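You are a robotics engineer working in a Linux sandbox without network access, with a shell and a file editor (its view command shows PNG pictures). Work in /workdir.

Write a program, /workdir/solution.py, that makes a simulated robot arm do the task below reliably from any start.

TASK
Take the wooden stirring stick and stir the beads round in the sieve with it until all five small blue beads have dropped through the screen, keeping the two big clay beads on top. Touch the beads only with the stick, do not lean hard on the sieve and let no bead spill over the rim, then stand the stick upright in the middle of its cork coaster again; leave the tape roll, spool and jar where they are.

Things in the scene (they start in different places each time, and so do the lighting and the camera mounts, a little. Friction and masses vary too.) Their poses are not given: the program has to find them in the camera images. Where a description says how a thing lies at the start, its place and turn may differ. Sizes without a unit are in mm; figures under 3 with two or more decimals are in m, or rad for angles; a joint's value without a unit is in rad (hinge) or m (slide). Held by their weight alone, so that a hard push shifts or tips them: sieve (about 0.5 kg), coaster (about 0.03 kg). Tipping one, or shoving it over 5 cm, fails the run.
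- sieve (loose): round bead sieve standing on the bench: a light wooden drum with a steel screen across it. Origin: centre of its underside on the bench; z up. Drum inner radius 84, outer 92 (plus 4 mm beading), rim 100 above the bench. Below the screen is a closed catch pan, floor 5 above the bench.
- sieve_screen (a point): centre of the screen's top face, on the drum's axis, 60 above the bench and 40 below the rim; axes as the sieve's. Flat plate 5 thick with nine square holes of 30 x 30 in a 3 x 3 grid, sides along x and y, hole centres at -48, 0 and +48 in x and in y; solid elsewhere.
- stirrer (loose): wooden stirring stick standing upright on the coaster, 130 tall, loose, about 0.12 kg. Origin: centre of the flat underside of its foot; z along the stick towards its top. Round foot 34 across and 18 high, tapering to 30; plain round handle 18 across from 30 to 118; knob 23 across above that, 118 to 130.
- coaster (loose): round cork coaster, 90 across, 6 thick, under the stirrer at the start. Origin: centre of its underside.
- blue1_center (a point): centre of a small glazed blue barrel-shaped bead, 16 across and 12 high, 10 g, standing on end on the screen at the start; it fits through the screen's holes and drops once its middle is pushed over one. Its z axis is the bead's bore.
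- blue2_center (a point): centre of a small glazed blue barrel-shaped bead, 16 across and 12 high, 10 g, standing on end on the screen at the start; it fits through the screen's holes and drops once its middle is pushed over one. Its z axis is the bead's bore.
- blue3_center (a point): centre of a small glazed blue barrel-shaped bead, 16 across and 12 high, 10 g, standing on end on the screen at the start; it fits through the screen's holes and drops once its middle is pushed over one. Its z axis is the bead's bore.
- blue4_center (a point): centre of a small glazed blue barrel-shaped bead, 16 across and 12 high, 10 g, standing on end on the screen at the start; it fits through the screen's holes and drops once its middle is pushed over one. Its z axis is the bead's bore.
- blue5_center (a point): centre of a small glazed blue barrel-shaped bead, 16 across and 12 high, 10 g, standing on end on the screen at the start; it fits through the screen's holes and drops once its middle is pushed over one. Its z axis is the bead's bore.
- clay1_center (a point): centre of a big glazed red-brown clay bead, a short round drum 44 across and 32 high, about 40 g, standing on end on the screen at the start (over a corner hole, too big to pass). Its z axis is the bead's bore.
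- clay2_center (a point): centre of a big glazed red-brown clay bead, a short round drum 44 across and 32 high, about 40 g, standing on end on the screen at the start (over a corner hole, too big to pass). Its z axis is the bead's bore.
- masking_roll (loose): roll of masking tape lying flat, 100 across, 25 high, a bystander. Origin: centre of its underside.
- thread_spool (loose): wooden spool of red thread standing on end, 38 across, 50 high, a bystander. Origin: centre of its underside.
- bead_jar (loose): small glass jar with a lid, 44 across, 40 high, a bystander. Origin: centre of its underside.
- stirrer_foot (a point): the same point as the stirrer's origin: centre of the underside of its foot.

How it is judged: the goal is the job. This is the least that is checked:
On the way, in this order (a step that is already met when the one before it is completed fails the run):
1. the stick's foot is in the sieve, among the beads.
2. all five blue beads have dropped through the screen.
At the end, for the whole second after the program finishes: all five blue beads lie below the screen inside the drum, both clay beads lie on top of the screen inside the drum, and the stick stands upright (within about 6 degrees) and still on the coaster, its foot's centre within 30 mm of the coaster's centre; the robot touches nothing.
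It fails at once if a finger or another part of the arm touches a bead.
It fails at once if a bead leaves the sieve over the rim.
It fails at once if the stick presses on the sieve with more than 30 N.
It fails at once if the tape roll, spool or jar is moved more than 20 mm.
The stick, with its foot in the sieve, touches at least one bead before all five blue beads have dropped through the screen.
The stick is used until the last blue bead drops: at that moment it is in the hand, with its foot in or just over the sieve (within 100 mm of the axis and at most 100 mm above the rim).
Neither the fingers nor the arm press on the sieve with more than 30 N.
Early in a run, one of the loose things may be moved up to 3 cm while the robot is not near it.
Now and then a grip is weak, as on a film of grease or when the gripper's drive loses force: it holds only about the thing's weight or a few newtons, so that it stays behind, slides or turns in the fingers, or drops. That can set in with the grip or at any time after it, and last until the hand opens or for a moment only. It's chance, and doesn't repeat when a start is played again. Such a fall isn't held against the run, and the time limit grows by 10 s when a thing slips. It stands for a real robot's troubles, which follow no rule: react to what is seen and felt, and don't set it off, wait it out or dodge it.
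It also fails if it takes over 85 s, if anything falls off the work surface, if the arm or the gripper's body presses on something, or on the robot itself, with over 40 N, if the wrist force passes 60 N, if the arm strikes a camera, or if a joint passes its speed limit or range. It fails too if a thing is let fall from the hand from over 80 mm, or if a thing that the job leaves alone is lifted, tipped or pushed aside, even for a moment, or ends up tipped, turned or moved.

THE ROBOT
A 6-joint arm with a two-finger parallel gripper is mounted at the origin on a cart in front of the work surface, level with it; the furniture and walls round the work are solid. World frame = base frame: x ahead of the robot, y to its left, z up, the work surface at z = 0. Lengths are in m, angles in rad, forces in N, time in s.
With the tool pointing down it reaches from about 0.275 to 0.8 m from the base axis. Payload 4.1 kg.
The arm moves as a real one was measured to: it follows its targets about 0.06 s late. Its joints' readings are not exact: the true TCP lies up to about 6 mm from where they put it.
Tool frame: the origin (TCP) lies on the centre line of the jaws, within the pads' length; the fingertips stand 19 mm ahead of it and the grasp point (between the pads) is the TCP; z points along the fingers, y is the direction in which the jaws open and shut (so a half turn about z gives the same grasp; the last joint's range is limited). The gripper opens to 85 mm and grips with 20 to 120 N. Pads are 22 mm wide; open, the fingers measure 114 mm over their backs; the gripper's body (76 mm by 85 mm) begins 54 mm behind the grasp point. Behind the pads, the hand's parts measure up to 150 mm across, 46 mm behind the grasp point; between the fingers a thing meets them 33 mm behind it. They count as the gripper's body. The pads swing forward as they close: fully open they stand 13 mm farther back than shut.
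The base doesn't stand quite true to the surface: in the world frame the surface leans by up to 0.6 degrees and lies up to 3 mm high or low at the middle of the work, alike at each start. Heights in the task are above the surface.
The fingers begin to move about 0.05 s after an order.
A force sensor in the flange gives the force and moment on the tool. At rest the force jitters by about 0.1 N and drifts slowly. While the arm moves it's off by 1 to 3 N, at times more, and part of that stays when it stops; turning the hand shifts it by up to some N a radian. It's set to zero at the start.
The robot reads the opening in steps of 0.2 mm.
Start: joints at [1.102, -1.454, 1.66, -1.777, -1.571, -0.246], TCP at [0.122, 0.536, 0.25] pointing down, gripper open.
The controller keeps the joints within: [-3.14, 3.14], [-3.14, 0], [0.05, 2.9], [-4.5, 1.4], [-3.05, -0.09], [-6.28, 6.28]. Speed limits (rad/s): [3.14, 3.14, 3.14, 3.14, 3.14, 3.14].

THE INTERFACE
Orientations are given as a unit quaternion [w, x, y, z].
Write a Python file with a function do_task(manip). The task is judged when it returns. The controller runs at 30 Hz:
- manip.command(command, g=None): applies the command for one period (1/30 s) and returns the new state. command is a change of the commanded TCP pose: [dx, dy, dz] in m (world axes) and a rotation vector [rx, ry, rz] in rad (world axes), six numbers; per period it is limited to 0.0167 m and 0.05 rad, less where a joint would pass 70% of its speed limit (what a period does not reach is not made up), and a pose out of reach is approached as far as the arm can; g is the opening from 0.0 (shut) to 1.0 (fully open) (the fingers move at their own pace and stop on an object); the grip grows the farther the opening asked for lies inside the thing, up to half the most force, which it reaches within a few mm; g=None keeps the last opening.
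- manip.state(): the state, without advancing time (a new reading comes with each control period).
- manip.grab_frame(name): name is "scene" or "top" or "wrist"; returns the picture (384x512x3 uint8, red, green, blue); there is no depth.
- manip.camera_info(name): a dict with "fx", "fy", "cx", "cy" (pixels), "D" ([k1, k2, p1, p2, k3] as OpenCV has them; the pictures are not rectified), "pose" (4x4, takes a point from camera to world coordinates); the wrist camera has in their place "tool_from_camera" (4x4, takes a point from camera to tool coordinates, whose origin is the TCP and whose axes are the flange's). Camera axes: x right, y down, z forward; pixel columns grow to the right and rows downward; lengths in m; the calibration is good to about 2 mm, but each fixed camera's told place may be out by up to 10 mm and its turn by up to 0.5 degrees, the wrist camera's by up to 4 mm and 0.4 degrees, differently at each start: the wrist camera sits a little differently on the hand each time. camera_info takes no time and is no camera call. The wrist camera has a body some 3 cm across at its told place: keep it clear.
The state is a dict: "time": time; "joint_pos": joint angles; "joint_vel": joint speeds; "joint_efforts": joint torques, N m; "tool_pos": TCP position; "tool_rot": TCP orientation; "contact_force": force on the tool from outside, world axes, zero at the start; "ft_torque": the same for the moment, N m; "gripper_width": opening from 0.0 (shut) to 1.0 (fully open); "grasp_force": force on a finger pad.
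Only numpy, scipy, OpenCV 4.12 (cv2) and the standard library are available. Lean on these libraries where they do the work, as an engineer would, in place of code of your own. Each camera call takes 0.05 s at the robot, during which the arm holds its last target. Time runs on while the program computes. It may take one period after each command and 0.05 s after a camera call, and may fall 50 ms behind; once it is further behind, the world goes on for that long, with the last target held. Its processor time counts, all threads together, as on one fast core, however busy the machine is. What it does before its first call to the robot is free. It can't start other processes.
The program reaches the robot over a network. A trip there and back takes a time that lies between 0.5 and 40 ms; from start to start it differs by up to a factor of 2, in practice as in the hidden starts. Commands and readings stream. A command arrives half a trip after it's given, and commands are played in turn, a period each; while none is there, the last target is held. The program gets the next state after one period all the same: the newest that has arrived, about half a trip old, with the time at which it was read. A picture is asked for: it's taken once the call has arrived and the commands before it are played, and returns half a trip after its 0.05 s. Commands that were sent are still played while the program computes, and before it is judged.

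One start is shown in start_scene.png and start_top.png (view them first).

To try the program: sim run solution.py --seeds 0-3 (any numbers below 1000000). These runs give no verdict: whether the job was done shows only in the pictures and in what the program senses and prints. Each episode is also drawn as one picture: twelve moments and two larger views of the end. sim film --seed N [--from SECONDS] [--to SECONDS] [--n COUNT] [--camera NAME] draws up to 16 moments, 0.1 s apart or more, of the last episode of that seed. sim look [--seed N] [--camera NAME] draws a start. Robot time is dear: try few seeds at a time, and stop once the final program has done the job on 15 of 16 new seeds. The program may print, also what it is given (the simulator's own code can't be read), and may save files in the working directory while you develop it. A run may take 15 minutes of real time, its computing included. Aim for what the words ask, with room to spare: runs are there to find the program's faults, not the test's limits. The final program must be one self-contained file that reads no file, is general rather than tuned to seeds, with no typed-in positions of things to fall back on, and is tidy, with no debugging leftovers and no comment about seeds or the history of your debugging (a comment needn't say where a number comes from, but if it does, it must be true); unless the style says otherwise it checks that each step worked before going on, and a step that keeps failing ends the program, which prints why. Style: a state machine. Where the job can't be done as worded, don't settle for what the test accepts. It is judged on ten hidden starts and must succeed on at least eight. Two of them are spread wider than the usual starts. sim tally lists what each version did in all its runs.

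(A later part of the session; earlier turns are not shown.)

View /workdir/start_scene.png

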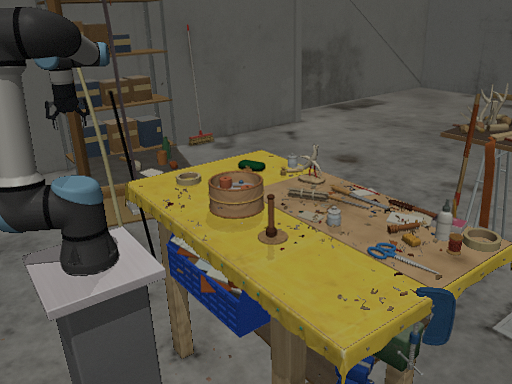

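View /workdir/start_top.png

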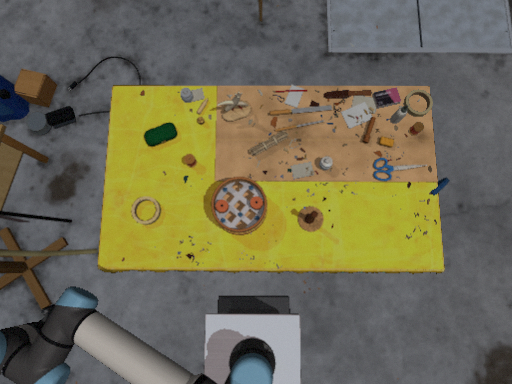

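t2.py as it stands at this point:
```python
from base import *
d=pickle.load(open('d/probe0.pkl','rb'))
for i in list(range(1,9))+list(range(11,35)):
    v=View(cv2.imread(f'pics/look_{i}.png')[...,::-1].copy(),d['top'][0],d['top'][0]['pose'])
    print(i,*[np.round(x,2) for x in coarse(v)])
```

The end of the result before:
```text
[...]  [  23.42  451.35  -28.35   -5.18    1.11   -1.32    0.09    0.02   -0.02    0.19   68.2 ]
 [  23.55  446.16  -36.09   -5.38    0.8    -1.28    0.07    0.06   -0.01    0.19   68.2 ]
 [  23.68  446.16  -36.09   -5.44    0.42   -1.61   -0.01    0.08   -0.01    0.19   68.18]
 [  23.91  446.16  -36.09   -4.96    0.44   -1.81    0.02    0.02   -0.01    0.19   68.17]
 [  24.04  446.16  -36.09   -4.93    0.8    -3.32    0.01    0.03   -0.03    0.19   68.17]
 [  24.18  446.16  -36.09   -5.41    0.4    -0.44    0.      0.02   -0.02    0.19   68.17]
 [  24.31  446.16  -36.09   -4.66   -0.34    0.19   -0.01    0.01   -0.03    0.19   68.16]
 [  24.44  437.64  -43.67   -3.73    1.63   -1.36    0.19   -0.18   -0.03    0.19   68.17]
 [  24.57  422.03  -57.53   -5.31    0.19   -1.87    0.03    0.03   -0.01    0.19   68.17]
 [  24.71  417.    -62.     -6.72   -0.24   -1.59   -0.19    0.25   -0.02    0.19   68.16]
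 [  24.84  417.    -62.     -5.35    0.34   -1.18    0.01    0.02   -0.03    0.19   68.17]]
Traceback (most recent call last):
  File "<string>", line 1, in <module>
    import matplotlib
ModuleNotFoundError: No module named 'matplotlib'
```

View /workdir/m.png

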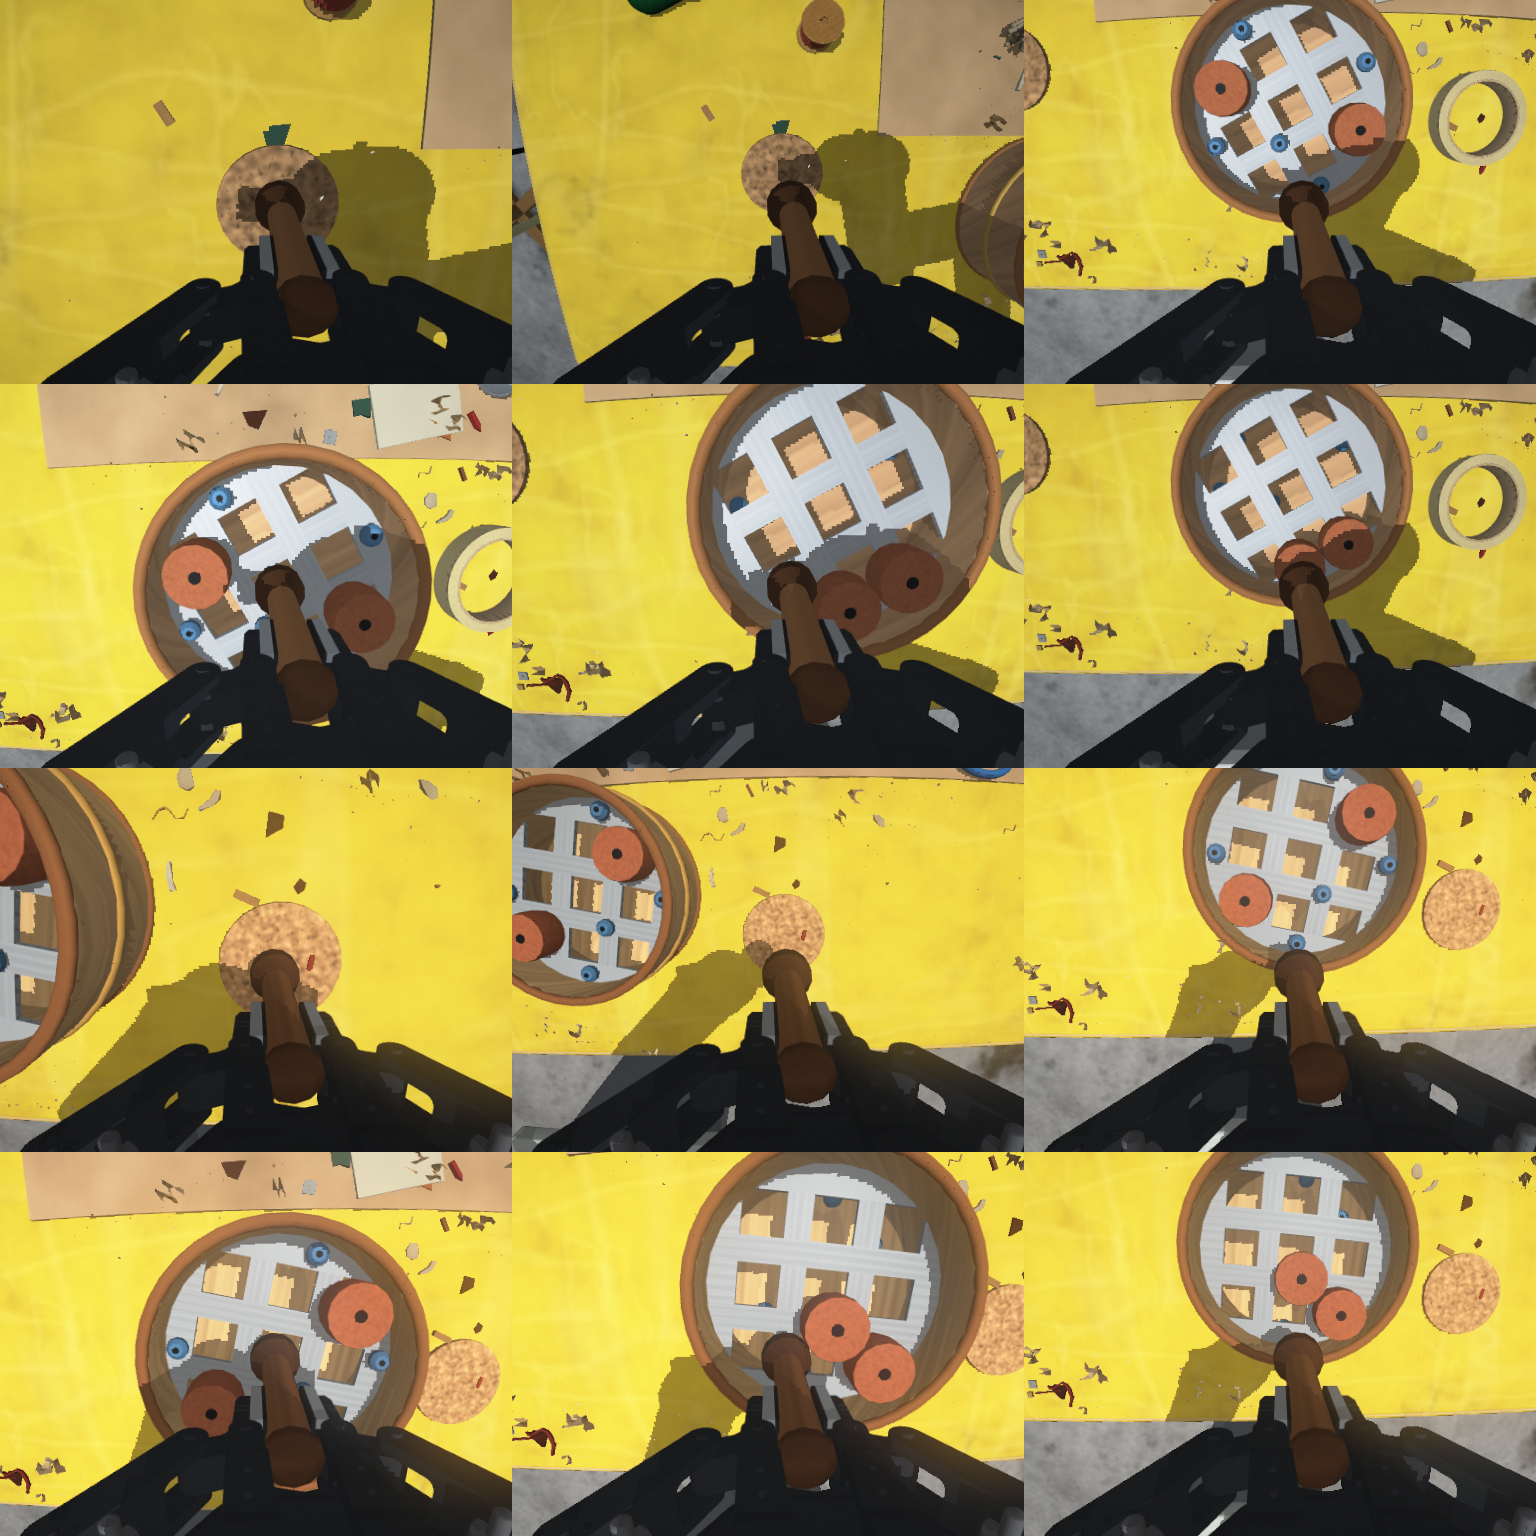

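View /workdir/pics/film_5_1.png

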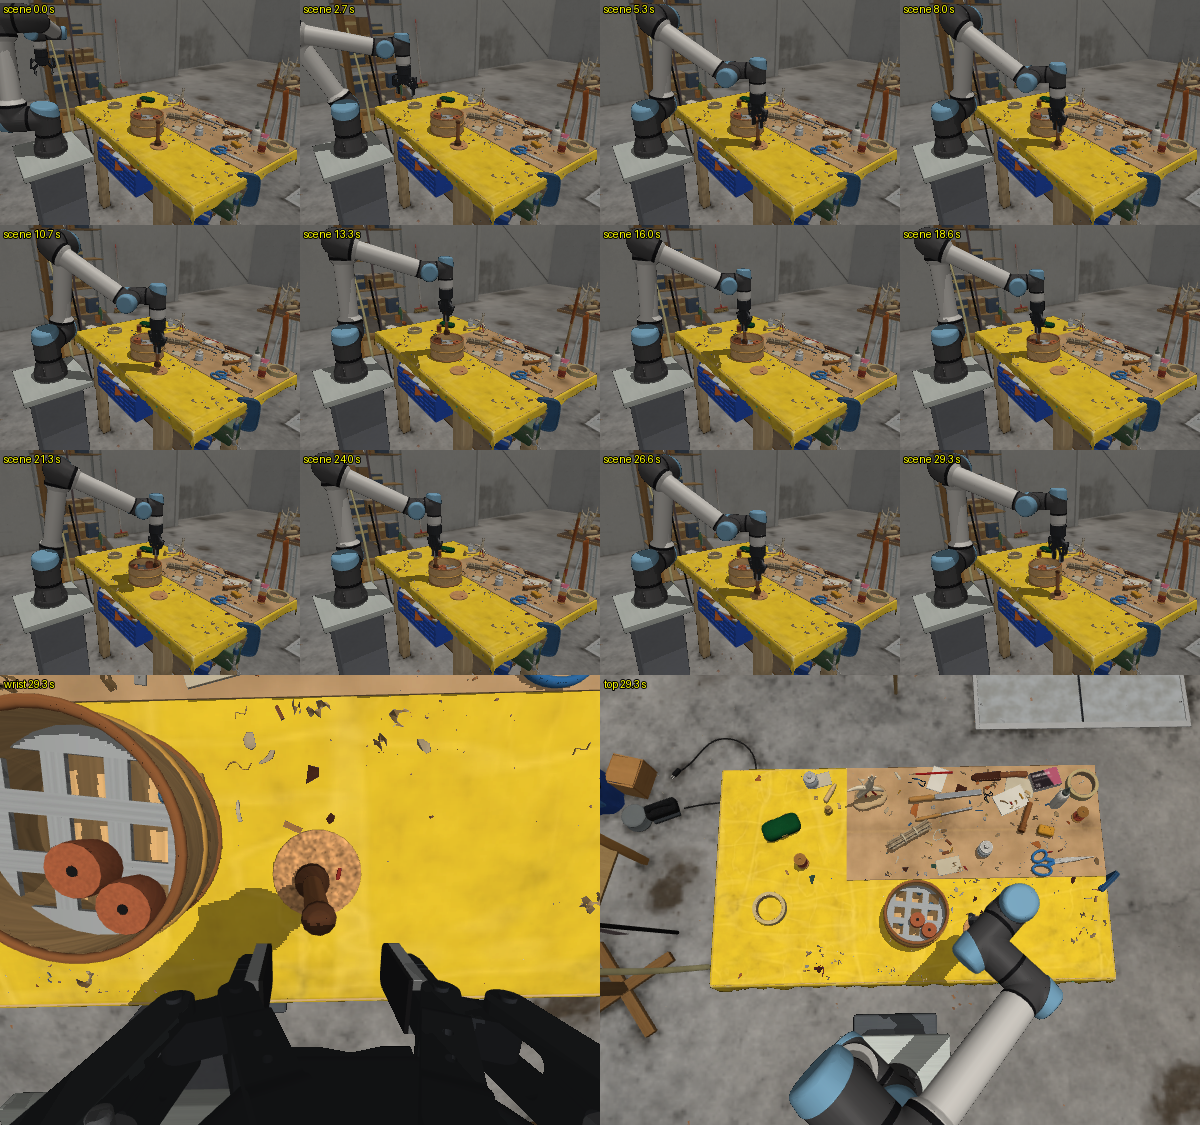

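```bash
cd /workdir; cat > solution.py <<'E'
"""Stir the blue beads through the sieve with the stick, then stand the stick on its coaster.

A state machine (class Job):

    survey -> find_stick -> grasp -> inspect <-> stir
                  ^                     |
                  +------ regrip        +-> put_back -> verify

The fixed cameras give rough places, the wrist camera exact ones, and heights are found by
touch. A stick that moves in the fingers leads to regrip from any state that holds it.
Lengths are in m, angles in rad.
"""
from collections import Counter, deque, namedtuple

import cv2
import numpy as np
from scipy.ndimage import map_coordinates, maximum_filter
from scipy.optimize import least_squares
from scipy.spatial.transform import Rotation

# The things.
DRUM_R, SCREEN_Z, RIM_Z = 0.084, 0.060, 0.100
HOLE_PITCH, HOLE_HALF = 0.048, 0.015
BLUE_R, BLUE_H, BLUE_COUNT = 0.008, 0.012, 5
CLAY_R, CLAY_H, CLAY_COUNT = 0.022, 0.032, 2
COASTER_R, COASTER_Z = 0.045, 0.006
FOOT_R, HANDLE_R, KNOB_R, STICK_LENGTH = 0.017, 0.009, 0.0115, 0.130
FOOT_RINGS = ((0.0, FOOT_R), (0.018, FOOT_R))                       # (height, radius)
KNOB_RINGS = ((0.120, KNOB_R), (0.125, KNOB_R), (STICK_LENGTH, 0.007))

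# The robot.
PERIOD = 1 / 30
MAX_OPENING = 0.085
SENSOR_TO_FOOT = 0.27        # lever from the force sensor to the held stick's foot
UP = np.array([0.0, 0.0, 1.0])
DOWN = Rotation.from_euler("x", np.pi)      # fingers down, wrist camera on the +x side

# The way of working.
GRIP_HEIGHT = 0.092          # TCP above the foot: the pads lie on the handle, under the knob
JAWS_OPEN = 0.6
CARRY_Z = RIM_Z + 0.022      # height of the foot in transit
STIR_GAP = 0.004             # foot above the screen
STIR_SPEED = 0.08
LAP_RADII = (0.014, 0.021, 0.028, 0.035, 0.042, 0.049, 0.056, 0.063)
ENTRY_RADIUS = 0.056         # the foot is lowered no farther out than this
VIEWPOINTS = ((-0.046, -0.039), (-0.046, 0.039))    # together they show the whole screen
TOUCH_FORCE, JAM_FORCE, STOP_FORCE = 2.0, 1.4, 4.0
STICK_SEEN = 0.5             # least outline score that counts as the stick
TIME_LIMIT, SLIP_ALLOWANCE, PUT_BACK_TIME = 85.0, 10.0, 15.0
MAX_FAILURES = 4

Sieve = namedtuple("Sieve", "centre z yaw")
Lap = namedtuple("Lap", "path radius sense")


class StepFailed(Exception):
    """A step did not work; the job goes on in the state `retry`."""

    def __init__(self, reason, retry):
        super().__init__(reason)
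        self.retry = retry


class Slipped(Exception):
    """The stick has moved in the fingers or has left them."""


# ---------------------------------------------------------------- geometry

def unit(v):
    return v / np.maximum(np.linalg.norm(v, axis=-1, keepdims=True), 1e-9)


def norm(v):
    return np.linalg.norm(v, axis=-1)


def heading(angle):
    return np.stack([np.cos(angle), np.sin(angle)], axis=-1)


def turned(xy, angle):
    c, s = np.cos(angle), np.sin(angle)
    return xy @ np.array([[c, s], [-s, c]])


def at_height(xy, z):
    xy = np.asarray(xy, float)
    return np.concatenate([xy, np.broadcast_to(z, xy.shape[:-1])[..., None]], axis=-1)


def grid(*axes):
    return np.stack(np.meshgrid(*axes, indexing="ij"), axis=-1)


def ticks(span, step):
    n = round(span / step)
    return np.arange(-n, n + 1) * step


def hole_depth(xy, yaw):
    """How far points, given from the sieve's axis, lie inside a hole; negative over steel."""
    local = turned(xy, -yaw)
    nearest = np.clip(np.round(local / HOLE_PITCH), -1, 1) * HOLE_PITCH
    return np.minimum(HOLE_HALF - np.abs(local - nearest).max(axis=-1), DRUM_R - norm(xy))


def best_fit(score, start, spans, steps):
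    """Grid search round `start`, refined twice. score(rows of parameters, coarse) -> values."""
    best, spans, steps = (np.array(v, float) for v in (start, spans, steps))
    for coarse in (True, False, False):
        rows = best + grid(*map(ticks, spans, steps)).reshape(-1, len(best))
        values = score(rows, coarse)
        best = rows[values.argmax()]
        spans, steps = np.minimum(spans, steps), steps / 2
    return best, float(values.max())


# ---------------------------------------------------------------- vision

class View:
    """A picture with its camera model. `blueness` hardly changes in shadow."""

    def __init__(self, rgb, info, pose):
        self.rgb, self.info, self.pose = rgb, info, np.asarray(pose)
        self.eye = self.pose[:3, 3]
        red, green, blue = cv2.split(cv2.GaussianBlur(rgb.astype(np.float32), (0, 0), 0.7))
        self.light = np.log(green + 6)
        self.blueness = (blue - red) / (blue + red + 4)
        self.redness = (red - green) / (red + green + 4)

    def project(self, points):
        """Pixels of points. cv2.projectPoints is too slow for this many: it adds Jacobians."""
        info = self.info
        k1, k2, p1, p2, k3 = info["D"]
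        x, y, z = np.moveaxis((points - self.eye) @ self.pose[:3, :3], -1, 0)
        x, y = x / z, y / z
        r2 = x * x + y * y
        radial = 1 + r2 * (k1 + r2 * (k2 + r2 * k3))
        u = x * radial + 2 * p1 * x * y + p2 * (r2 + 2 * x * x)
        v = y * radial + 2 * p2 * x * y + p1 * (r2 + 2 * y * y)
        return np.stack([u * info["fx"] + info["cx"], v * info["fy"] + info["cy"]], axis=-1)

    def sample(self, points, *images):
        """Values of each image at a 2-D array of points in space."""
        pixels = self.project(points).astype(np.float32)
        return [cv2.remap(image, pixels, None, cv2.INTER_LINEAR, borderMode=cv2.BORDER_REPLICATE)
                for image in images]


def ring_mean(image, inner, outer, cell):
    """Mean of a plan image over a ring round each cell."""
    distance = norm(grid(ticks(outer, cell), ticks(outer, cell)))
    kernel = ((distance >= inner) & (distance <= outer)).astype(np.float32)
    return cv2.filter2D(image.astype(np.float32), -1, kernel / kernel.sum(),
                        borderType=cv2.BORDER_CONSTANT)


def stick_outline(eye, feet, axes):
    """Points and outward normals of the outline that sticks show to a camera at `eye`."""
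    feet, axes = feet[:, None], np.broadcast_to(axes, feet.shape)[:, None]
    side = unit(np.cross(axes, feet - eye))
    handle = feet + np.linspace(0.045, 0.105, 6)[:, None] * axes
    points = [handle + HANDLE_R * side, handle - HANDLE_R * side]
    normals = [np.broadcast_to(sign * side, handle.shape) for sign in (1, -1)]
    fan = heading(np.linspace(-1.7, 1.7, 13))
    for rings, outward in ((FOOT_RINGS, -1), (KNOB_RINGS, 1)):
        along = np.cross(unit(feet + rings[0][0] * axes - eye), side)
        normal = outward * fan[:, :1] * along + fan[:, 1:] * side
        radial = unit(normal - (normal * axes).sum(-1, keepdims=True) * axes)
        rims = np.stack([feet + height * axes + radius * radial for height, radius in rings])
        outermost = (rims * normal).sum(-1, keepdims=True).argmax(axis=0)
        points.append(np.take_along_axis(rims, outermost[None], axis=0)[0])
        normals.append(normal)
    return np.concatenate(points, axis=1), np.concatenate(normals, axis=1)


def stick_score(view, feet, axes, coarse):
    """Share of each outline that is brown inside and lighter or greyer outside."""
    points, normals = stick_outline(view.eye, feet, axes)
    reach = normals * norm(points - view.eye)[..., None] / view.info["fx"] * (3 if coarse else 1.8)
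    light_in, blue_in = view.sample(points - reach, view.light, view.blueness)
    light_out, blue_out = view.sample(points + reach, view.light, view.blueness)
    edge = np.maximum((light_out - light_in) / 0.7, (blue_out - blue_in) / 0.3)
    return (np.clip(edge, 0, 1) * np.clip((-blue_in - 0.05) / 0.15, 0, 1)).mean(axis=1)


def fit_standing_stick(view, near, z, span, step=0.003):
    """Foot (x, y) and score of a stick standing at height z."""
    return best_fit(lambda xy, coarse: stick_score(view, at_height(xy, z), UP, coarse),
                    near, (span, span), (step, step))


def held_stick(hold):
    """Foot and axis in the tool frame for holds (x, y, length below the TCP, swing about y)."""
    x, y, length, swing = np.moveaxis(hold, -1, 0)
    axis = np.stack([np.sin(swing), 0 * swing, -np.cos(swing)], axis=-1)
    return np.stack([x, y, 0 * x], axis=-1) - length[..., None] * axis, axis


def fit_held_stick(view, hold, spans):
    """Hold and score of the stick between the fingers, from a view in the tool frame."""
    return best_fit(lambda holds, coarse: stick_score(view, *held_stick(holds), coarse),
                    hold, spans, (0.0015, 0.0015, 0.002, 0.03))


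def fit_coaster(view, near):
    """Centre and score of a brown disc that differs in colour from its surroundings."""
    rays = heading(np.linspace(0, 2 * np.pi, 48, endpoint=False))

    def score(centres, coarse):
        margin = 0.004 if coarse else 0.0015
        (red_in, blue_in), (red_out, blue_out) = (
            view.sample(at_height(centres[:, None] + radius * rays, COASTER_Z),
                        view.redness, view.blueness)
            for radius in (COASTER_R - margin, COASTER_R + margin))
        edge = np.hypot((red_in - red_out) / 0.08, (blue_in - blue_out) / 0.25)
        return (np.minimum(edge, 1) * ((blue_in < -0.12) & (red_in > 0.04))).mean(axis=1)

    return best_fit(score, near, (0.057, 0.057), (0.003, 0.003))


def survey_bench(top, scene):
    """Rough place of the sieve (None if unseen) and likely places of the stick, best first."""
    cell = 0.004
    cells = grid(np.arange(0.2, 0.85, cell), np.arange(-0.7, 0.7, cell))

    def colours(z):
        rgb, light = top.sample(at_height(cells, z), top.rgb, top.light)
        hue, saturation, _ = cv2.split(cv2.cvtColor(rgb, cv2.COLOR_RGB2HSV))
        return (hue < 22) & (saturation > 70), (hue < 14) & (saturation > 120), saturation < 60, light

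    wood, clay, steel, _ = colours((SCREEN_Z + RIM_Z) / 2)
    score = (np.minimum(ring_mean(steel, 0, 0.075, cell) / 0.45, 1)
             * np.minimum(ring_mean(clay, 0, 0.08, cell) / 0.08, 1)
             * ring_mean(wood, DRUM_R - 0.002, DRUM_R + 0.01, cell))
    if score.max() < 0.4:
        return None, []
    sieve = cells.reshape(-1, 2)[score.argmax()]

    wood, _, _, light = colours(COASTER_Z)
    dark_middle = ring_mean(light, 0.028, COASTER_R, cell) - ring_mean(light, 0, 0.02, cell)
    score = ring_mean(wood, 0, COASTER_R - 0.002, cell) * (
        1 - ring_mean(wood, COASTER_R + 0.004, COASTER_R + 0.016, cell)
        + np.clip(dark_middle, 0, 0.6))
    score[(norm(cells - sieve) < DRUM_R + COASTER_R) | (norm(cells) > 0.85)] = 0
    peaks = (score == maximum_filter(score, 15)) & (score > 0.15)
    places = sorted(zip(score[peaks], cells[peaks]), key=lambda p: -p[0])[:6]
    rated = [(value + sum(fit_standing_stick(view, xy, COASTER_Z, 0.032, 0.004)[1]
                          for view in (top, scene)), xy) for value, xy in places]
    return sieve, [xy for _, xy in sorted(rated, key=lambda p: -p[0])]


def steel_blueness(view, centre):
    """Blueness of the screen in this light."""
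    points = at_height(centre + grid(ticks(0.06, 0.003), ticks(0.06, 0.003)), SCREEN_Z)
    blueness, = view.sample(points, view.blueness)
    grey = blueness[np.abs(blueness - 0.02) < 0.13]
    return float(np.median(grey)) if grey.size else 0.0


def fit_sieve(view, near):
    """The screen's pose from its pattern of holes, or None."""
    off_grey = view.blueness - steel_blueness(view, near)
    steel = ((np.abs(off_grey) < 0.12) & (view.light > np.log(32))).astype(np.float32)
    cells = near + grid(ticks(0.15, 0.002), ticks(0.15, 0.002))
    plan, = view.sample(at_height(cells, SCREEN_Z), steel)
    patch = grid(ticks(0.096, 0.002), ticks(0.096, 0.002))
    half = len(patch) // 2
    matches = []
    for yaw in np.radians(np.arange(0, 90, 6)):
        pattern = ((hole_depth(patch, yaw) < 0) & (norm(patch) < DRUM_R)).astype(np.float32)
        _, score, _, (j, i) = cv2.minMaxLoc(cv2.matchTemplate(plan, pattern, cv2.TM_CCOEFF_NORMED))
        matches.append((score, *cells[i + half, j + half], SCREEN_Z, yaw))
    score, *start = max(matches)
    if score < 0.45:
        return None

    points = grid(ticks(0.09, 0.0016), ticks(0.09, 0.0016)).reshape(-1, 2)
    off_steel = np.maximum(hole_depth(points, 0), norm(points) - DRUM_R)
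    near_edge = np.abs(off_steel) < 0.004
    points, expected = points[near_edge], np.clip(0.5 - off_steel[near_edge] / 0.005, 0, 1)
    soft = cv2.GaussianBlur(steel, (0, 0), 2)

    def residuals(q):
        pixels = view.project(at_height(turned(points, q[3]) + q[:2], q[2]))
        return map_coordinates(soft, pixels.T[::-1], order=1) - expected

    q = least_squares(residuals, start, x_scale=(0.001, 0.001, 0.003, 0.02),
                      loss="cauchy", f_scale=0.25, max_nfev=12).x
    return Sieve(q[:2], q[2], q[3]) if abs(q[2] - SCREEN_Z) < 0.02 else None


def find_beads(sightings):
    """Blue and clay beads on the screen, from the sieve's axis, in (view, sieve, foot) triples."""
    cell = 0.001
    cells = grid(ticks(0.09, cell), ticks(0.09, cell))
    inside = norm(cells) < DRUM_R + 0.002
    blue, clay = np.zeros_like(inside), np.zeros_like(inside)
    for view, sieve, foot in sightings:
        off_grey = view.blueness - steel_blueness(view, sieve.centre)

        # Beads in the pan show only through the holes; one on top also hides some steel.
        z = sieve.z + BLUE_H / 2
        mask = (view.sample(at_height(cells + sieve.centre, z), off_grey)[0] > 0.15) & inside
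        nadir = view.eye[:2] - sieve.centre
        behind = nadir + (cells - nadir) * (view.eye[2] - sieve.z) / (view.eye[2] - z)
        hides_steel = hole_depth(behind, sieve.yaw) < -0.002
        count, labels = cv2.connectedComponents(mask.astype(np.uint8))
        on_top = np.bincount(labels[mask & hides_steel], minlength=count) >= 15
        blue |= on_top[labels]

        # The stick has the clay's colour, so it is painted out.
        brown = ((off_grey < -0.33) & (view.redness > 0.18)).astype(np.uint8)
        ends = view.project(foot + np.outer((0.01, 0.1), UP)).astype(int)
        cv2.line(brown, tuple(ends[0]), tuple(ends[1]), 0, 62)
        points = at_height(cells + sieve.centre, sieve.z + CLAY_H / 2)
        clay |= (view.sample(points, brown)[0] > 0) & inside

    def discs(mask, radius, most, least_cover):
        found = []
        while len(found) < most:
            cover = ring_mean(mask, 0, radius + 0.002, cell)
            if cover.max() < least_cover:
                break
            found.append(cells[cover > 0.97 * cover.max()][0])
            mask = mask & (norm(cells - found[-1]) > radius + 0.003)
        return np.reshape(found, (-1, 2))

    return discs(blue, BLUE_R, BLUE_COUNT, 0.08), discs(clay, CLAY_R, CLAY_COUNT, 0.3)


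# ---------------------------------------------------------------- planning

def plan_lap(blue, clay, yaw, fruitless):
    """The lap round the sieve's axis that drops most blue beads when played on sliding discs.

    A lap starts where the foot can be lowered, and ends after a full turn or before it would
    wedge a bead against the wall. Laps like those in `fruitless` are avoided.
    """
    step = 0.0025
    beads = np.vstack([blue, clay])
    sizes = np.r_[np.full(len(blue), BLUE_R), np.full(len(clay), CLAY_R)]
    radius, sense, start = grid(LAP_RADII, (1, -1), np.radians(np.arange(0, 360, 15))).reshape(-1, 3).T
    entry = np.minimum(radius, ENTRY_RADIUS)
    room = (norm(entry[:, None, None] * heading(start)[:, None] - beads) - sizes - FOOT_R).min(axis=1)
    free = room > 0.005
    if not free.any():
        return None
    radius, sense, start, entry, room = (v[free] for v in (radius, sense, start, entry, room))
    travel = np.arange(0, 2 * np.pi * radius.max() + 0.02, step)[:, None]
    paths = np.minimum(entry + travel, radius)[..., None] * heading(start + sense * travel / radius)

    places = np.tile(beads, (len(radius), 1, 1))
    on_top = np.ones(places.shape[:2], bool)
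    going = np.ones(len(radius), bool)
    length = np.zeros(len(radius), int)
    for along, feet in zip(travel[:, 0], paths):
        going &= along < 2 * np.pi * radius + 0.02
        xy, present = places[going], on_top[going]
        pairs = present[:, None] & present[:, :, None]
        wall_push = 0
        for _ in range(3):
            away = xy - feet[going, None]
            xy += unit(away) * np.maximum(FOOT_R + sizes - norm(away), 0)[..., None]
            away = xy[:, :, None] - xy[:, None]
            overlap = np.maximum(sizes + sizes[:, None] - norm(away), 0) * pairs
            xy += (unit(away) * overlap[..., None]).sum(axis=2) / 2
            beyond = np.maximum(norm(xy) + sizes - DRUM_R, 0)
            xy -= unit(xy) * beyond[..., None]
            wall_push += beyond * present
        places[going] = xy
        on_top[going] &= (sizes > BLUE_R) | (hole_depth(xy, yaw) < 0.003)
        going[going] = (wall_push.max(axis=1) < 1.6 * step) | (along == 0)
        length += going

    shifted = np.minimum(norm(places - beads), 0.02).sum(axis=1)
    merit = ((~on_top).sum(axis=1) + 0.5 * length * step / (2 * np.pi * radius + 0.02)
             + 20 * np.minimum(room, 0.015) + 2 * shifted)
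    for lap in fruitless:
        merit -= 0.8 * ((radius == lap.radius) & (sense == lap.sense))
    best = np.where(length > 2, merit, -np.inf).argmax()
    return Lap(paths[:length[best], best], radius[best], sense[best])


# ---------------------------------------------------------------- the arm

class Arm:
    """Keeps the commanded pose and watches the grip while `holding` is set."""

    def __init__(self, manip):
        self.manip = manip
        self.state = manip.state()
        self.pos, self.rot = self.measured_pose()
        self.holding = False
        self.wrenches = deque(maxlen=5)

    @property
    def time(self):
        return self.state["time"]

    @property
    def width(self):
        return self.state["gripper_width"] * MAX_OPENING

    def measured_pose(self):
        return (np.array(self.state["tool_pos"]),
                Rotation.from_quat(np.roll(self.state["tool_rot"], -1)))

    def wrench(self, periods):
        """Force and moment, averaged over the last periods."""
        return np.mean(list(self.wrenches)[-periods:], axis=0)

    def step(self, pos=None, rot=None, opening=None):
        pos = self.pos if pos is None else np.array(pos)
        rot = self.rot if rot is None else rot
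        change = np.r_[pos - self.pos, (rot * self.rot.inv()).as_rotvec()]
        self.state = self.manip.command(change, opening)
        self.pos, self.rot = pos, rot
        self.wrenches.append(np.r_[self.state["contact_force"], self.state["ft_torque"]])
        if self.holding and self.width < HANDLE_R:
            raise Slipped("the hand is empty")

    def wait(self, seconds, opening=None):
        for _ in range(round(seconds / PERIOD)):
            self.step(opening=opening)

    def move(self, pos, rot=None, speed=0.35):
        """Smooth move that keeps its distance from the base by swinging round it."""
        start, end = (np.array([norm(p[:2]), np.arctan2(p[1], p[0]), p[2]]) for p in (self.pos, pos))
        first = self.rot
        turn = np.zeros(3) if rot is None else (rot * first.inv()).as_rotvec()
        distance = norm((end - start) * (1, max(start[0], end[0]), 1))
        seconds = max(np.pi / 2 * max(distance / speed, norm(turn) / 1.2), np.sqrt(3.3 * distance))
        for phase in np.linspace(0, np.pi, int(seconds / PERIOD) + 2)[1:]:
            share = (1 - np.cos(phase)) / 2
            reach, azimuth, z = start + share * (end - start)
            self.step(at_height(reach * heading(azimuth), z), Rotation.from_rotvec(share * turn) * first)

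    def settle(self):
        """Let the arm catch up, and drop any part of the command that it could not follow."""
        self.wait(0.23)
        pos, rot = self.measured_pose()
        if norm(pos - self.pos) > 0.003:
            self.pos, self.rot = pos, rot

    def feel_down(self, stages):
        """Lower through (TCP height, speed) stages; the height of first touch, or None."""
        self.settle()
        rest = self.wrench(3)[2]
        for floor, speed in stages:
            limit = TOUCH_FORCE + 40 * speed      # the sensor is less steady at speed
            while self.pos[2] > floor:
                self.step(self.pos - UP * speed * PERIOD)
                if self.wrench(1)[2] - rest > limit:
                    height = self.state["tool_pos"][2]
                    self.step(at_height(self.pos[:2], height + 0.0005))
                    return height
        return None

    def view(self, name, tool_frame=False):
        info = self.manip.camera_info(name)
        rgb = self.manip.grab_frame(name)
        self.state = self.manip.state()
        if name != "wrist":
            return View(rgb, info, info["pose"])
        tool = np.eye(4)
        if not tool_frame:
            pos, rot = self.measured_pose()
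            tool[:3, :3], tool[:3, 3] = rot.as_matrix(), pos
        return View(rgb, info, tool @ info["tool_from_camera"])


# ---------------------------------------------------------------- the job

class Job:
    """Each state is a method that returns the next state, or None at the end."""

    def __init__(self, manip):
        self.arm = Arm(manip)
        self.deadline = TIME_LIMIT
        self.sieve = self.coaster = None
        self.stick_places = []       # where to look for the stick, in order
        self.stick = None            # foot of the standing stick
        self.hold = None             # the stick in the hand, see held_stick
        self.grip_height = GRIP_HEIGHT
        self.screen_touch = None     # TCP height at which this hold touches the screen
        self.blue_left = BLUE_COUNT
        self.lap = None
        self.fruitless = []
        self.stirring_over = False
        self.unfinished = None       # why the stirring was given up

    def run(self):
        state, failures = self.survey, Counter()
        while state:
            name = state.__name__
            try:
                state = state()
            except Slipped as slip:
                self.report(f"{name}: {slip}")
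                self.deadline = TIME_LIMIT + SLIP_ALLOWANCE
                self.arm.holding = False
                state = self.regrip
            except StepFailed as failure:
                self.report(f"{name}: {failure}")
                failures[name] += 1
                state = failure.retry
                if failures[name] >= MAX_FAILURES:
                    state = self.give_up(f"{name} keeps failing: {failure}")
            if state and self.arm.time > self.deadline:
                self.unfinished, state = self.unfinished or "out of time", None
        self.report(f"stopped: {self.unfinished}" if self.unfinished else "done")

    def report(self, text):
        print(f"{self.arm.time:5.1f} s  {text}")

    def give_up(self, reason):
        """End the job, after putting the stick back if it is in the hand."""
        tidy_up = self.arm.holding and not self.stirring_over
        self.unfinished, self.stirring_over = self.unfinished or reason, True
        return self.put_back if tidy_up else None

    # Helpers.

    def foot_offset(self):
        return self.arm.rot.apply(held_stick(self.hold)[0])

    def foot(self):
        return self.arm.pos + self.foot_offset()

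    def move_foot(self, xy, z, speed=0.3):
        self.arm.move(at_height(xy, z) - self.foot_offset(), speed=speed)

    def raise_foot(self):
        self.move_foot(self.foot()[:2], CARRY_Z)

    def support_height(self, xy):
        return SCREEN_Z if norm(xy - self.sieve.centre) < DRUM_R else COASTER_Z

    def check_hold(self):
        view = self.arm.view("wrist", tool_frame=True)
        hold, score = fit_held_stick(view, self.hold, (0, 0, 0.01, 0.15))
        slide, swing = (hold - self.hold)[2:]
        if score < STICK_SEEN or abs(slide) > 0.003 or abs(swing) > 0.05:
            raise Slipped(f"the stick has moved in the fingers ({1000 * slide:.1f} mm, "
                          f"{np.degrees(swing):.1f} degrees, outline {score:.2f})")

    def touch_down(self, z):
        """Lower the foot on to a surface near height z; the TCP height at touch, or None."""
        level = z - self.foot_offset()[2]
        return self.arm.feel_down([(level + 0.022, 0.05), (level + 0.008, 0.02), (level - 0.014, 0.008)])

    def let_go(self):
        """Open the hand and draw it off the top of the stick."""
        self.arm.holding = False
        self.arm.wait(0.5, JAWS_OPEN)
        self.arm.move(self.arm.pos + 0.075 * UP)

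    def look_at(self, xy, z):
        """Wrist view, with the empty hand, of a stick that stands at height z."""
        self.arm.step(opening=JAWS_OPEN)
        self.arm.move(at_height(xy, z + STICK_LENGTH + 0.045), DOWN)
        self.arm.settle()
        return self.arm.view("wrist")

    # States.

    def survey(self):
        """Find the sieve and the stick roughly with the fixed cameras."""
        centre, self.stick_places = survey_bench(self.arm.view("top"), self.arm.view("scene"))
        if not self.stick_places:
            self.arm.wait(0.5)
            raise StepFailed("the sieve or the stick is not seen", self.survey)
        self.sieve = Sieve(centre, SCREEN_Z, 0.0)
        return self.find_stick

    def find_stick(self):
        """Centre the hand over the standing stick."""
        xy = self.stick_places[0]
        z = self.support_height(xy)
        for _ in range(3):
            view = self.look_at(xy, z)
            xy, score = fit_standing_stick(view, xy, z, 0.057)
            if score < STICK_SEEN:
                break
            if norm(xy - self.arm.pos[:2]) < 0.02:
                self.stick = at_height(xy, z)
                if self.coaster is None:
                    self.coaster = xy
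                return self.grasp
        self.stick_places = self.stick_places[1:] + self.stick_places[:1]
        raise StepFailed("no standing stick is seen here", self.find_stick)

    def grasp(self):
        """Grip the handle, measure the hold, and see that the stick comes along."""
        arm = self.arm
        self.stick_places = [self.stick[:2]]
        arm.move(self.stick + (STICK_LENGTH + 0.025) * UP)
        height = self.stick[2] + self.grip_height
        touched = arm.feel_down([(height + 0.012, 0.08), (height, 0.03)])
        if touched is not None and touched > height + 0.005:
            self.let_go()
            raise StepFailed("the hand met something on the way down", self.find_stick)
        arm.wait(0.8, 0.0)
        if abs(arm.width - 2 * HANDLE_R) > 0.003:
            width = arm.width
            if width > 2 * HANDLE_R:
                self.grip_height = max(self.grip_height - 0.004, GRIP_HEIGHT - 0.008)
            self.let_go()
            raise StepFailed(f"the fingers stopped {1000 * width:.0f} mm apart", self.find_stick)
        self.hold, score = fit_held_stick(arm.view("wrist", tool_frame=True),
                                          (0, 0, self.grip_height, 0), (0.009, 0.006, 0.012, 0))
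        if score < STICK_SEEN:
            self.let_go()
            raise StepFailed("the stick is not seen in the fingers", self.find_stick)
        arm.holding, self.screen_touch = True, None
        self.move_foot(self.foot()[:2], self.foot()[2] + 0.015)
        arm.wait(0.2)
        self.check_hold()
        self.raise_foot()
        self.check_hold()
        return self.put_back if self.stirring_over else self.inspect

    def inspect(self):
        """Look into the sieve from two sides, count the beads and choose the next lap."""
        self.raise_foot()
        sightings = []
        for offset in sorted(VIEWPOINTS, key=lambda v: norm(self.sieve.centre + v - self.foot()[:2])):
            for _ in range(2):
                aimed_at = self.sieve.centre
                self.move_foot(aimed_at + offset, CARRY_Z)
                self.arm.settle()
                self.check_hold()
                view = self.arm.view("wrist")
                sieve = fit_sieve(view, aimed_at)
                if sieve is None:
                    raise StepFailed("the screen is not seen", self.inspect)
                self.sieve = sieve
                if norm(sieve.centre - aimed_at) < 0.012:
                    break
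            sightings.append((view, sieve, self.foot()))
        self.sieve = sieve._replace(centre=np.mean([s.centre for _, s, _ in sightings], axis=0))

        blue, clay = find_beads(sightings)
        self.report(f"{len(blue)} blue and {len(clay)} clay beads on the screen, "
                    f"sieve at {self.sieve.centre.round(3)}")
        if len(clay) < CLAY_COUNT:
            raise StepFailed("a clay bead is not seen", self.inspect)
        if len(blue) == 0:
            self.stirring_over = True
            return self.put_back
        if self.arm.time > self.deadline - PUT_BACK_TIME:
            return self.give_up(f"out of time with {len(blue)} blue beads on the screen")
        if self.lap and len(blue) >= self.blue_left:
            self.fruitless.append(self.lap)
        self.blue_left = len(blue)
        self.lap = plan_lap(blue, clay, self.sieve.yaw, self.fruitless)
        if self.lap is None:
            raise StepFailed("there is no room to lower the stick", self.inspect)
        return self.stir

    def stir(self):
        """Lower the foot to just above the screen and go round, until done or jammed."""
        arm, path = self.arm, self.sieve.centre + self.lap.path
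        self.move_foot(path[0], CARRY_Z)
        self.move_foot(path[0], self.sieve.z + CLAY_H + 0.008)
        if self.screen_touch is None:
            touch = self.touch_down(self.sieve.z)
            if touch is None or touch + self.foot_offset()[2] > self.sieve.z + 0.009:
                raise StepFailed("the foot did not land on the screen", self.inspect)
            self.report(f"touch {1000*(touch + self.foot_offset()[2]-self.sieve.z):.1f}")
            self.screen_touch = touch
        elif arm.feel_down([(self.screen_touch + 0.022, 0.05), (self.screen_touch + STIR_GAP, 0.02)]):
            self.screen_touch = None
            raise StepFailed("the foot met something above the screen", self.inspect)
        height = self.screen_touch + STIR_GAP
        arm.move(at_height(arm.pos[:2], height))
        arm.settle()

        targets = at_height(path - self.foot_offset()[:2], height)
        rest, strained = arm.wrench(3), 0
        for i, target in enumerate(targets):
            arm.step(target)
            load = arm.wrench(2) - rest
            sideways = norm(load[3:5]) / SENSOR_TO_FOOT
            strained = strained + 1 if sideways > JAM_FORCE else 0
            if strained > 2 or sideways > STOP_FORCE or norm(load[:3]) > 2 * STOP_FORCE:
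                self.report(f"stir: jammed at {sideways:.1f} N")
                break
            if i % 10 == 9:
                self.check_hold()
        self.report(f"lap r {self.lap.radius} {i}/{len(targets)}")
        for target in targets[max(i - 3, 0):i][::-1]:      # come off the beads before rising
            arm.step(target)
        self.check_hold()
        return self.inspect

    def regrip(self):
        """Stand a stick that has slipped on the nearest support, to be taken afresh."""
        arm = self.arm
        arm.settle()
        if arm.width > HANDLE_R:
            view = arm.view("wrist", tool_frame=True)
            self.hold, _ = fit_held_stick(view, self.hold, (0.012, 0, 0.03, 0.6))
        xy = self.foot()[:2]
        if arm.width > HANDLE_R:
            in_sieve = norm(xy - self.sieve.centre) < DRUM_R and self.foot()[2] < RIM_Z
            if not in_sieve and norm(xy - self.coaster) > 0.02:
                self.raise_foot()
                xy = self.coaster
                self.move_foot(xy, CARRY_Z, 0.2)
            z = self.support_height(xy)
            self.move_foot(xy, min(self.foot()[2], z + 0.03))
            self.touch_down(z)
        self.let_go()
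        self.stick_places = [xy]
        return self.find_stick

    def put_back(self):
        """Find the coaster afresh and stand the stick in its middle."""
        self.raise_foot()
        self.move_foot(self.coaster - (0.03, 0), CARRY_Z)
        self.arm.settle()
        self.check_hold()
        centre, score = fit_coaster(self.arm.view("wrist"), self.coaster)
        if score < 0.3:
            raise StepFailed("the coaster is not seen", self.put_back)
        self.coaster = centre
        self.move_foot(centre, COASTER_Z + 0.025)
        self.check_hold()
        if self.touch_down(COASTER_Z) is None:
            raise StepFailed("the foot did not land on the coaster", self.put_back)
        self.arm.wait(0.1)
        self.let_go()
        return self.verify

    def verify(self):
        """See that the stick stands in the middle of the coaster."""
        view = self.look_at(self.coaster, COASTER_Z)
        xy, score = fit_standing_stick(view, self.coaster, COASTER_Z, 0.045)
        centre, _ = fit_coaster(view, self.coaster)
        if score < STICK_SEEN or norm(xy - centre) > 0.012:
            self.stick_places = [xy]
            raise StepFailed("the stick does not stand in the middle of the coaster", self.find_stick)
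        self.report(f"the stick stands {1000 * norm(xy - centre):.0f} mm from the coaster's centre")
        return None


def do_task(manip):
    Job(manip).run()
E
cat > t4.py <<'E'
from solution import *
import pickle,time
np.set_printoptions(precision=4,suppress=True)
d=pickle.load(open('d/probe0.pkl','rb'))
t=time.time();print(survey_bench(*[View(d[n][1],d[n][0],d[n][0]['pose']) for n in ('top','scene')]),time.time()-t)
for f in ('p1_242','p1_374'):
    S=pickle.load(open(f'd/{f}.pkl','rb'))[0]
    for s in S[2:]:
        v=View(s['rgb'],s['info'],s['pose']);t=time.time(); print(f,fit_standing_stick(v,S[3]['T'][:2,3],.006,.057),fit_coaster(v,S[3]['T'][:2,3]),time.time()-t)
for f in ('p2_242','p2_-241'):
    S=pickle.load(open(f'd/{f}.pkl','rb'))[0]
    h=None
    for s in S[3:]:
        t=time.time();v=View(s['rgb'],s['info'],s['info']['tool_from_camera'])
        if h is None: h,sc=fit_held_stick(v,(0,0,.092,0),(.009,.006,.012,0)); print(h,sc)
        else: print(s['tag'],fit_held_stick(v,h,(0,0,.01,.15)),round(time.time()-t,3),fit_held_stick(v,h,(0.012,0,.03,.6)),time.time()-t)
        v=View(s['rgb'],s['info'],s['pose'])
        if s['tag']=='lift': print(fit_coaster(v,s['T'][:2,3]))
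        if s['tag']=='sieve':
            t=time.time();sv=fit_sieve(v,s['T'][:2,3]+[.075,0]); print(sv,time.time()-t)
            b,c=find_beads([(v,sv,s['T'][:3,:3]@held_stick(h)[0]+s['T'][:3,3])]); print(b,c,time.time()-t)
            if len(b): l=plan_lap(b,c,sv.yaw,[]); print(len(l.path),l.path[0],l.radius,l.sense,time.time()-t)
E
python3 t4.py
```

```text
(array([ 0.52 , -0.056]), [array([0.58 , 0.244]), array([0.652, 0.104]), array([ 0.616, -0.544]), array([ 0.808, -0.052]), array([ 0.636, -0.236]), array([0.816, 0.1  ])]) 0.1628432273864746
p1_242 (array([0.567 , 0.2495]), 0.6109992861747742) (array([0.5647, 0.248 ]), 0.9257104992866516) 0.053997039794921875
p1_242 (array([0.567, 0.248]), 0.9301934242248535) (array([0.5647, 0.2473]), 0.8567638397216797) 0.05081963539123535
p1_242 (array([0.5677, 0.2473]), 0.9250982403755188) (array([0.5655, 0.2473]), 0.86179518699646) 0.05198812484741211
p1_242 (array([0.5715, 0.245 ]), 0.8314053416252136) (array([0.5685, 0.2435]), 0.8595328330993652) 0.051134586334228516
p1_242 (array([0.5745, 0.2495]), 0.8406440615653992) (array([0.5715, 0.2473]), 0.8639132380485535) 0.04759979248046875
p1_374 (array([0.512, 0.386]), 0.702701210975647) (array([0.518 , 0.3808]), 0.8837664127349854) 0.04953432083129883
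p1_374 (array([0.512 , 0.3853]), 0.9161747097969055) (array([0.5188, 0.3808]), 0.7880927920341492) 0.0464634895324707
p1_374 (array([0.5128, 0.386 ]), 0.9199852347373962) (array([0.5188, 0.3808]), 0.7709067463874817) 0.04732704162597656
p1_374 (array([0.5143, 0.3883]), 0.8383511900901794) (array([0.521 , 0.3838]), 0.8677670359611511) 0.04853510856628418
p1_374 (array([0.512 , 0.3905]), 0.8598591685295105) (array([0.518, 0.386]), 0.801542341709137) 0.04742026329040527
[-0.0015  0.0026  0.0955  0.    ] 0.757405698299408
lift (array([-0.0015,  0.0026,  0.0955,  0.    ]), 0.8400692343711853) 0.011 (array([-0.0023,  0.0026,  0.0965, -0.0075]), 0.8417012095451355) 0.554663896560669
(array([0.5644, 0.2475]), 0.7873104214668274)
sieve (array([-0.0015,  0.0026,  0.095 ,  0.    ]), 0.7950620055198669) 0.008 (array([-0.0023,  0.0026,  0.096 , -0.0075]), 0.7987016439437866) 0.3610103130340576
Sieve(centre=array([ 0.5124, -0.0519]), z=np.float64(0.0563438374496756), yaw=np.float64(0.502692803417911)) 0.08884620666503906
[[-0.036  0.065]
 [ 0.036 -0.065]
 [ 0.06   0.04 ]
 [-0.033  0.008]
 [-0.071 -0.029]] [[-0.02  -0.058]
 [ 0.013  0.057]] 0.12163209915161133
95 [ 0.0485 -0.028 ] 0.063 1.0 0.22837138175964355
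in (array([-0.0015,  0.0026,  0.0945,  0.    ]), 0.7736773490905762) 0.008 (array([-0.0019,  0.0026,  0.0945, -0.0075]), 0.777415931224823) 0.36263489723205566
in (array([-0.0015,  0.0026,  0.095 , -0.03  ]), 0.7465180158615112) 0.01 (array([-0.0011,  0.0026,  0.0945, -0.03  ]), 0.7635461688041687) 0.3720684051513672
sieve (array([-0.0015,  0.0026,  0.095 , -0.03  ]), 0.7204411029815674) 0.006 (array([-0.0011,  0.0026,  0.0945, -0.03  ]), 0.7306231260299683) 0.32811403274536133
Sieve(centre=array([ 0.5123, -0.0519]), z=np.float64(0.056640778883514445), yaw=np.float64(0.502206844205666)) 0.10583662986755371
[] [[-0.045 -0.048]
 [-0.064 -0.01 ]] 0.1309950351715088
[-0.0019 -0.0019  0.0965  0.    ] 0.7648895382881165
lift (array([-0.0019, -0.0019,  0.0955,  0.    ]), 0.7909550666809082) 0.011 (array([-0.0019, -0.0019,  0.0955,  0.    ]), 0.7909550666809082) 0.5146639347076416
(array([ 0.4479, -0.2485]), 0.7246143817901611)
sieve (array([-0.0019, -0.0019,  0.0955, -0.0075]), 0.7453904151916504) 0.008 (array([-0.0011, -0.0019,  0.095 ,  0.    ]), 0.7463844418525696) 0.39485955238342285
Sieve(centre=array([ 0.4984, -0.0655]), z=np.float64(0.05522217120061663), yaw=np.float64(1.3745289731736783)) 0.09024858474731445
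[[ 0.073 -0.024]
 [-0.007 -0.077]
 [-0.076  0.002]
 [-0.032 -0.021]
 [ 0.002  0.073]] [[-0.037  0.047]
 [ 0.033 -0.054]] 0.12936925888061523
61 [0.021 0.   ] 0.021 -1.0 0.2647852897644043
in (array([-0.0019, -0.0019,  0.0965,  0.    ]), 0.7813549041748047) 0.011 (array([-0.0011, -0.0019,  0.095 ,  0.    ]), 0.8012695908546448) 0.41211962699890137
in (array([-0.0019, -0.0019,  0.096 , -0.0075]), 0.8067773580551147) 0.009 (array([-0.0015, -0.0019,  0.0945, -0.0075]), 0.8155900239944458) 0.38814401626586914
sieve (array([-0.0019, -0.0019,  0.0955, -0.015 ]), 0.7589907646179199) 0.008 (array([-0.0019, -0.0019,  0.0955, -0.015 ]), 0.7589907646179199) 0.3592972755432129
Sieve(centre=array([ 0.4906, -0.0604]), z=np.float64(0.05541708329465809), yaw=np.float64(1.4778464785399463)) 0.08402633666992188
[] [[-0.055 -0.039]
 [-0.025 -0.006]] 0.10609197616577148
```

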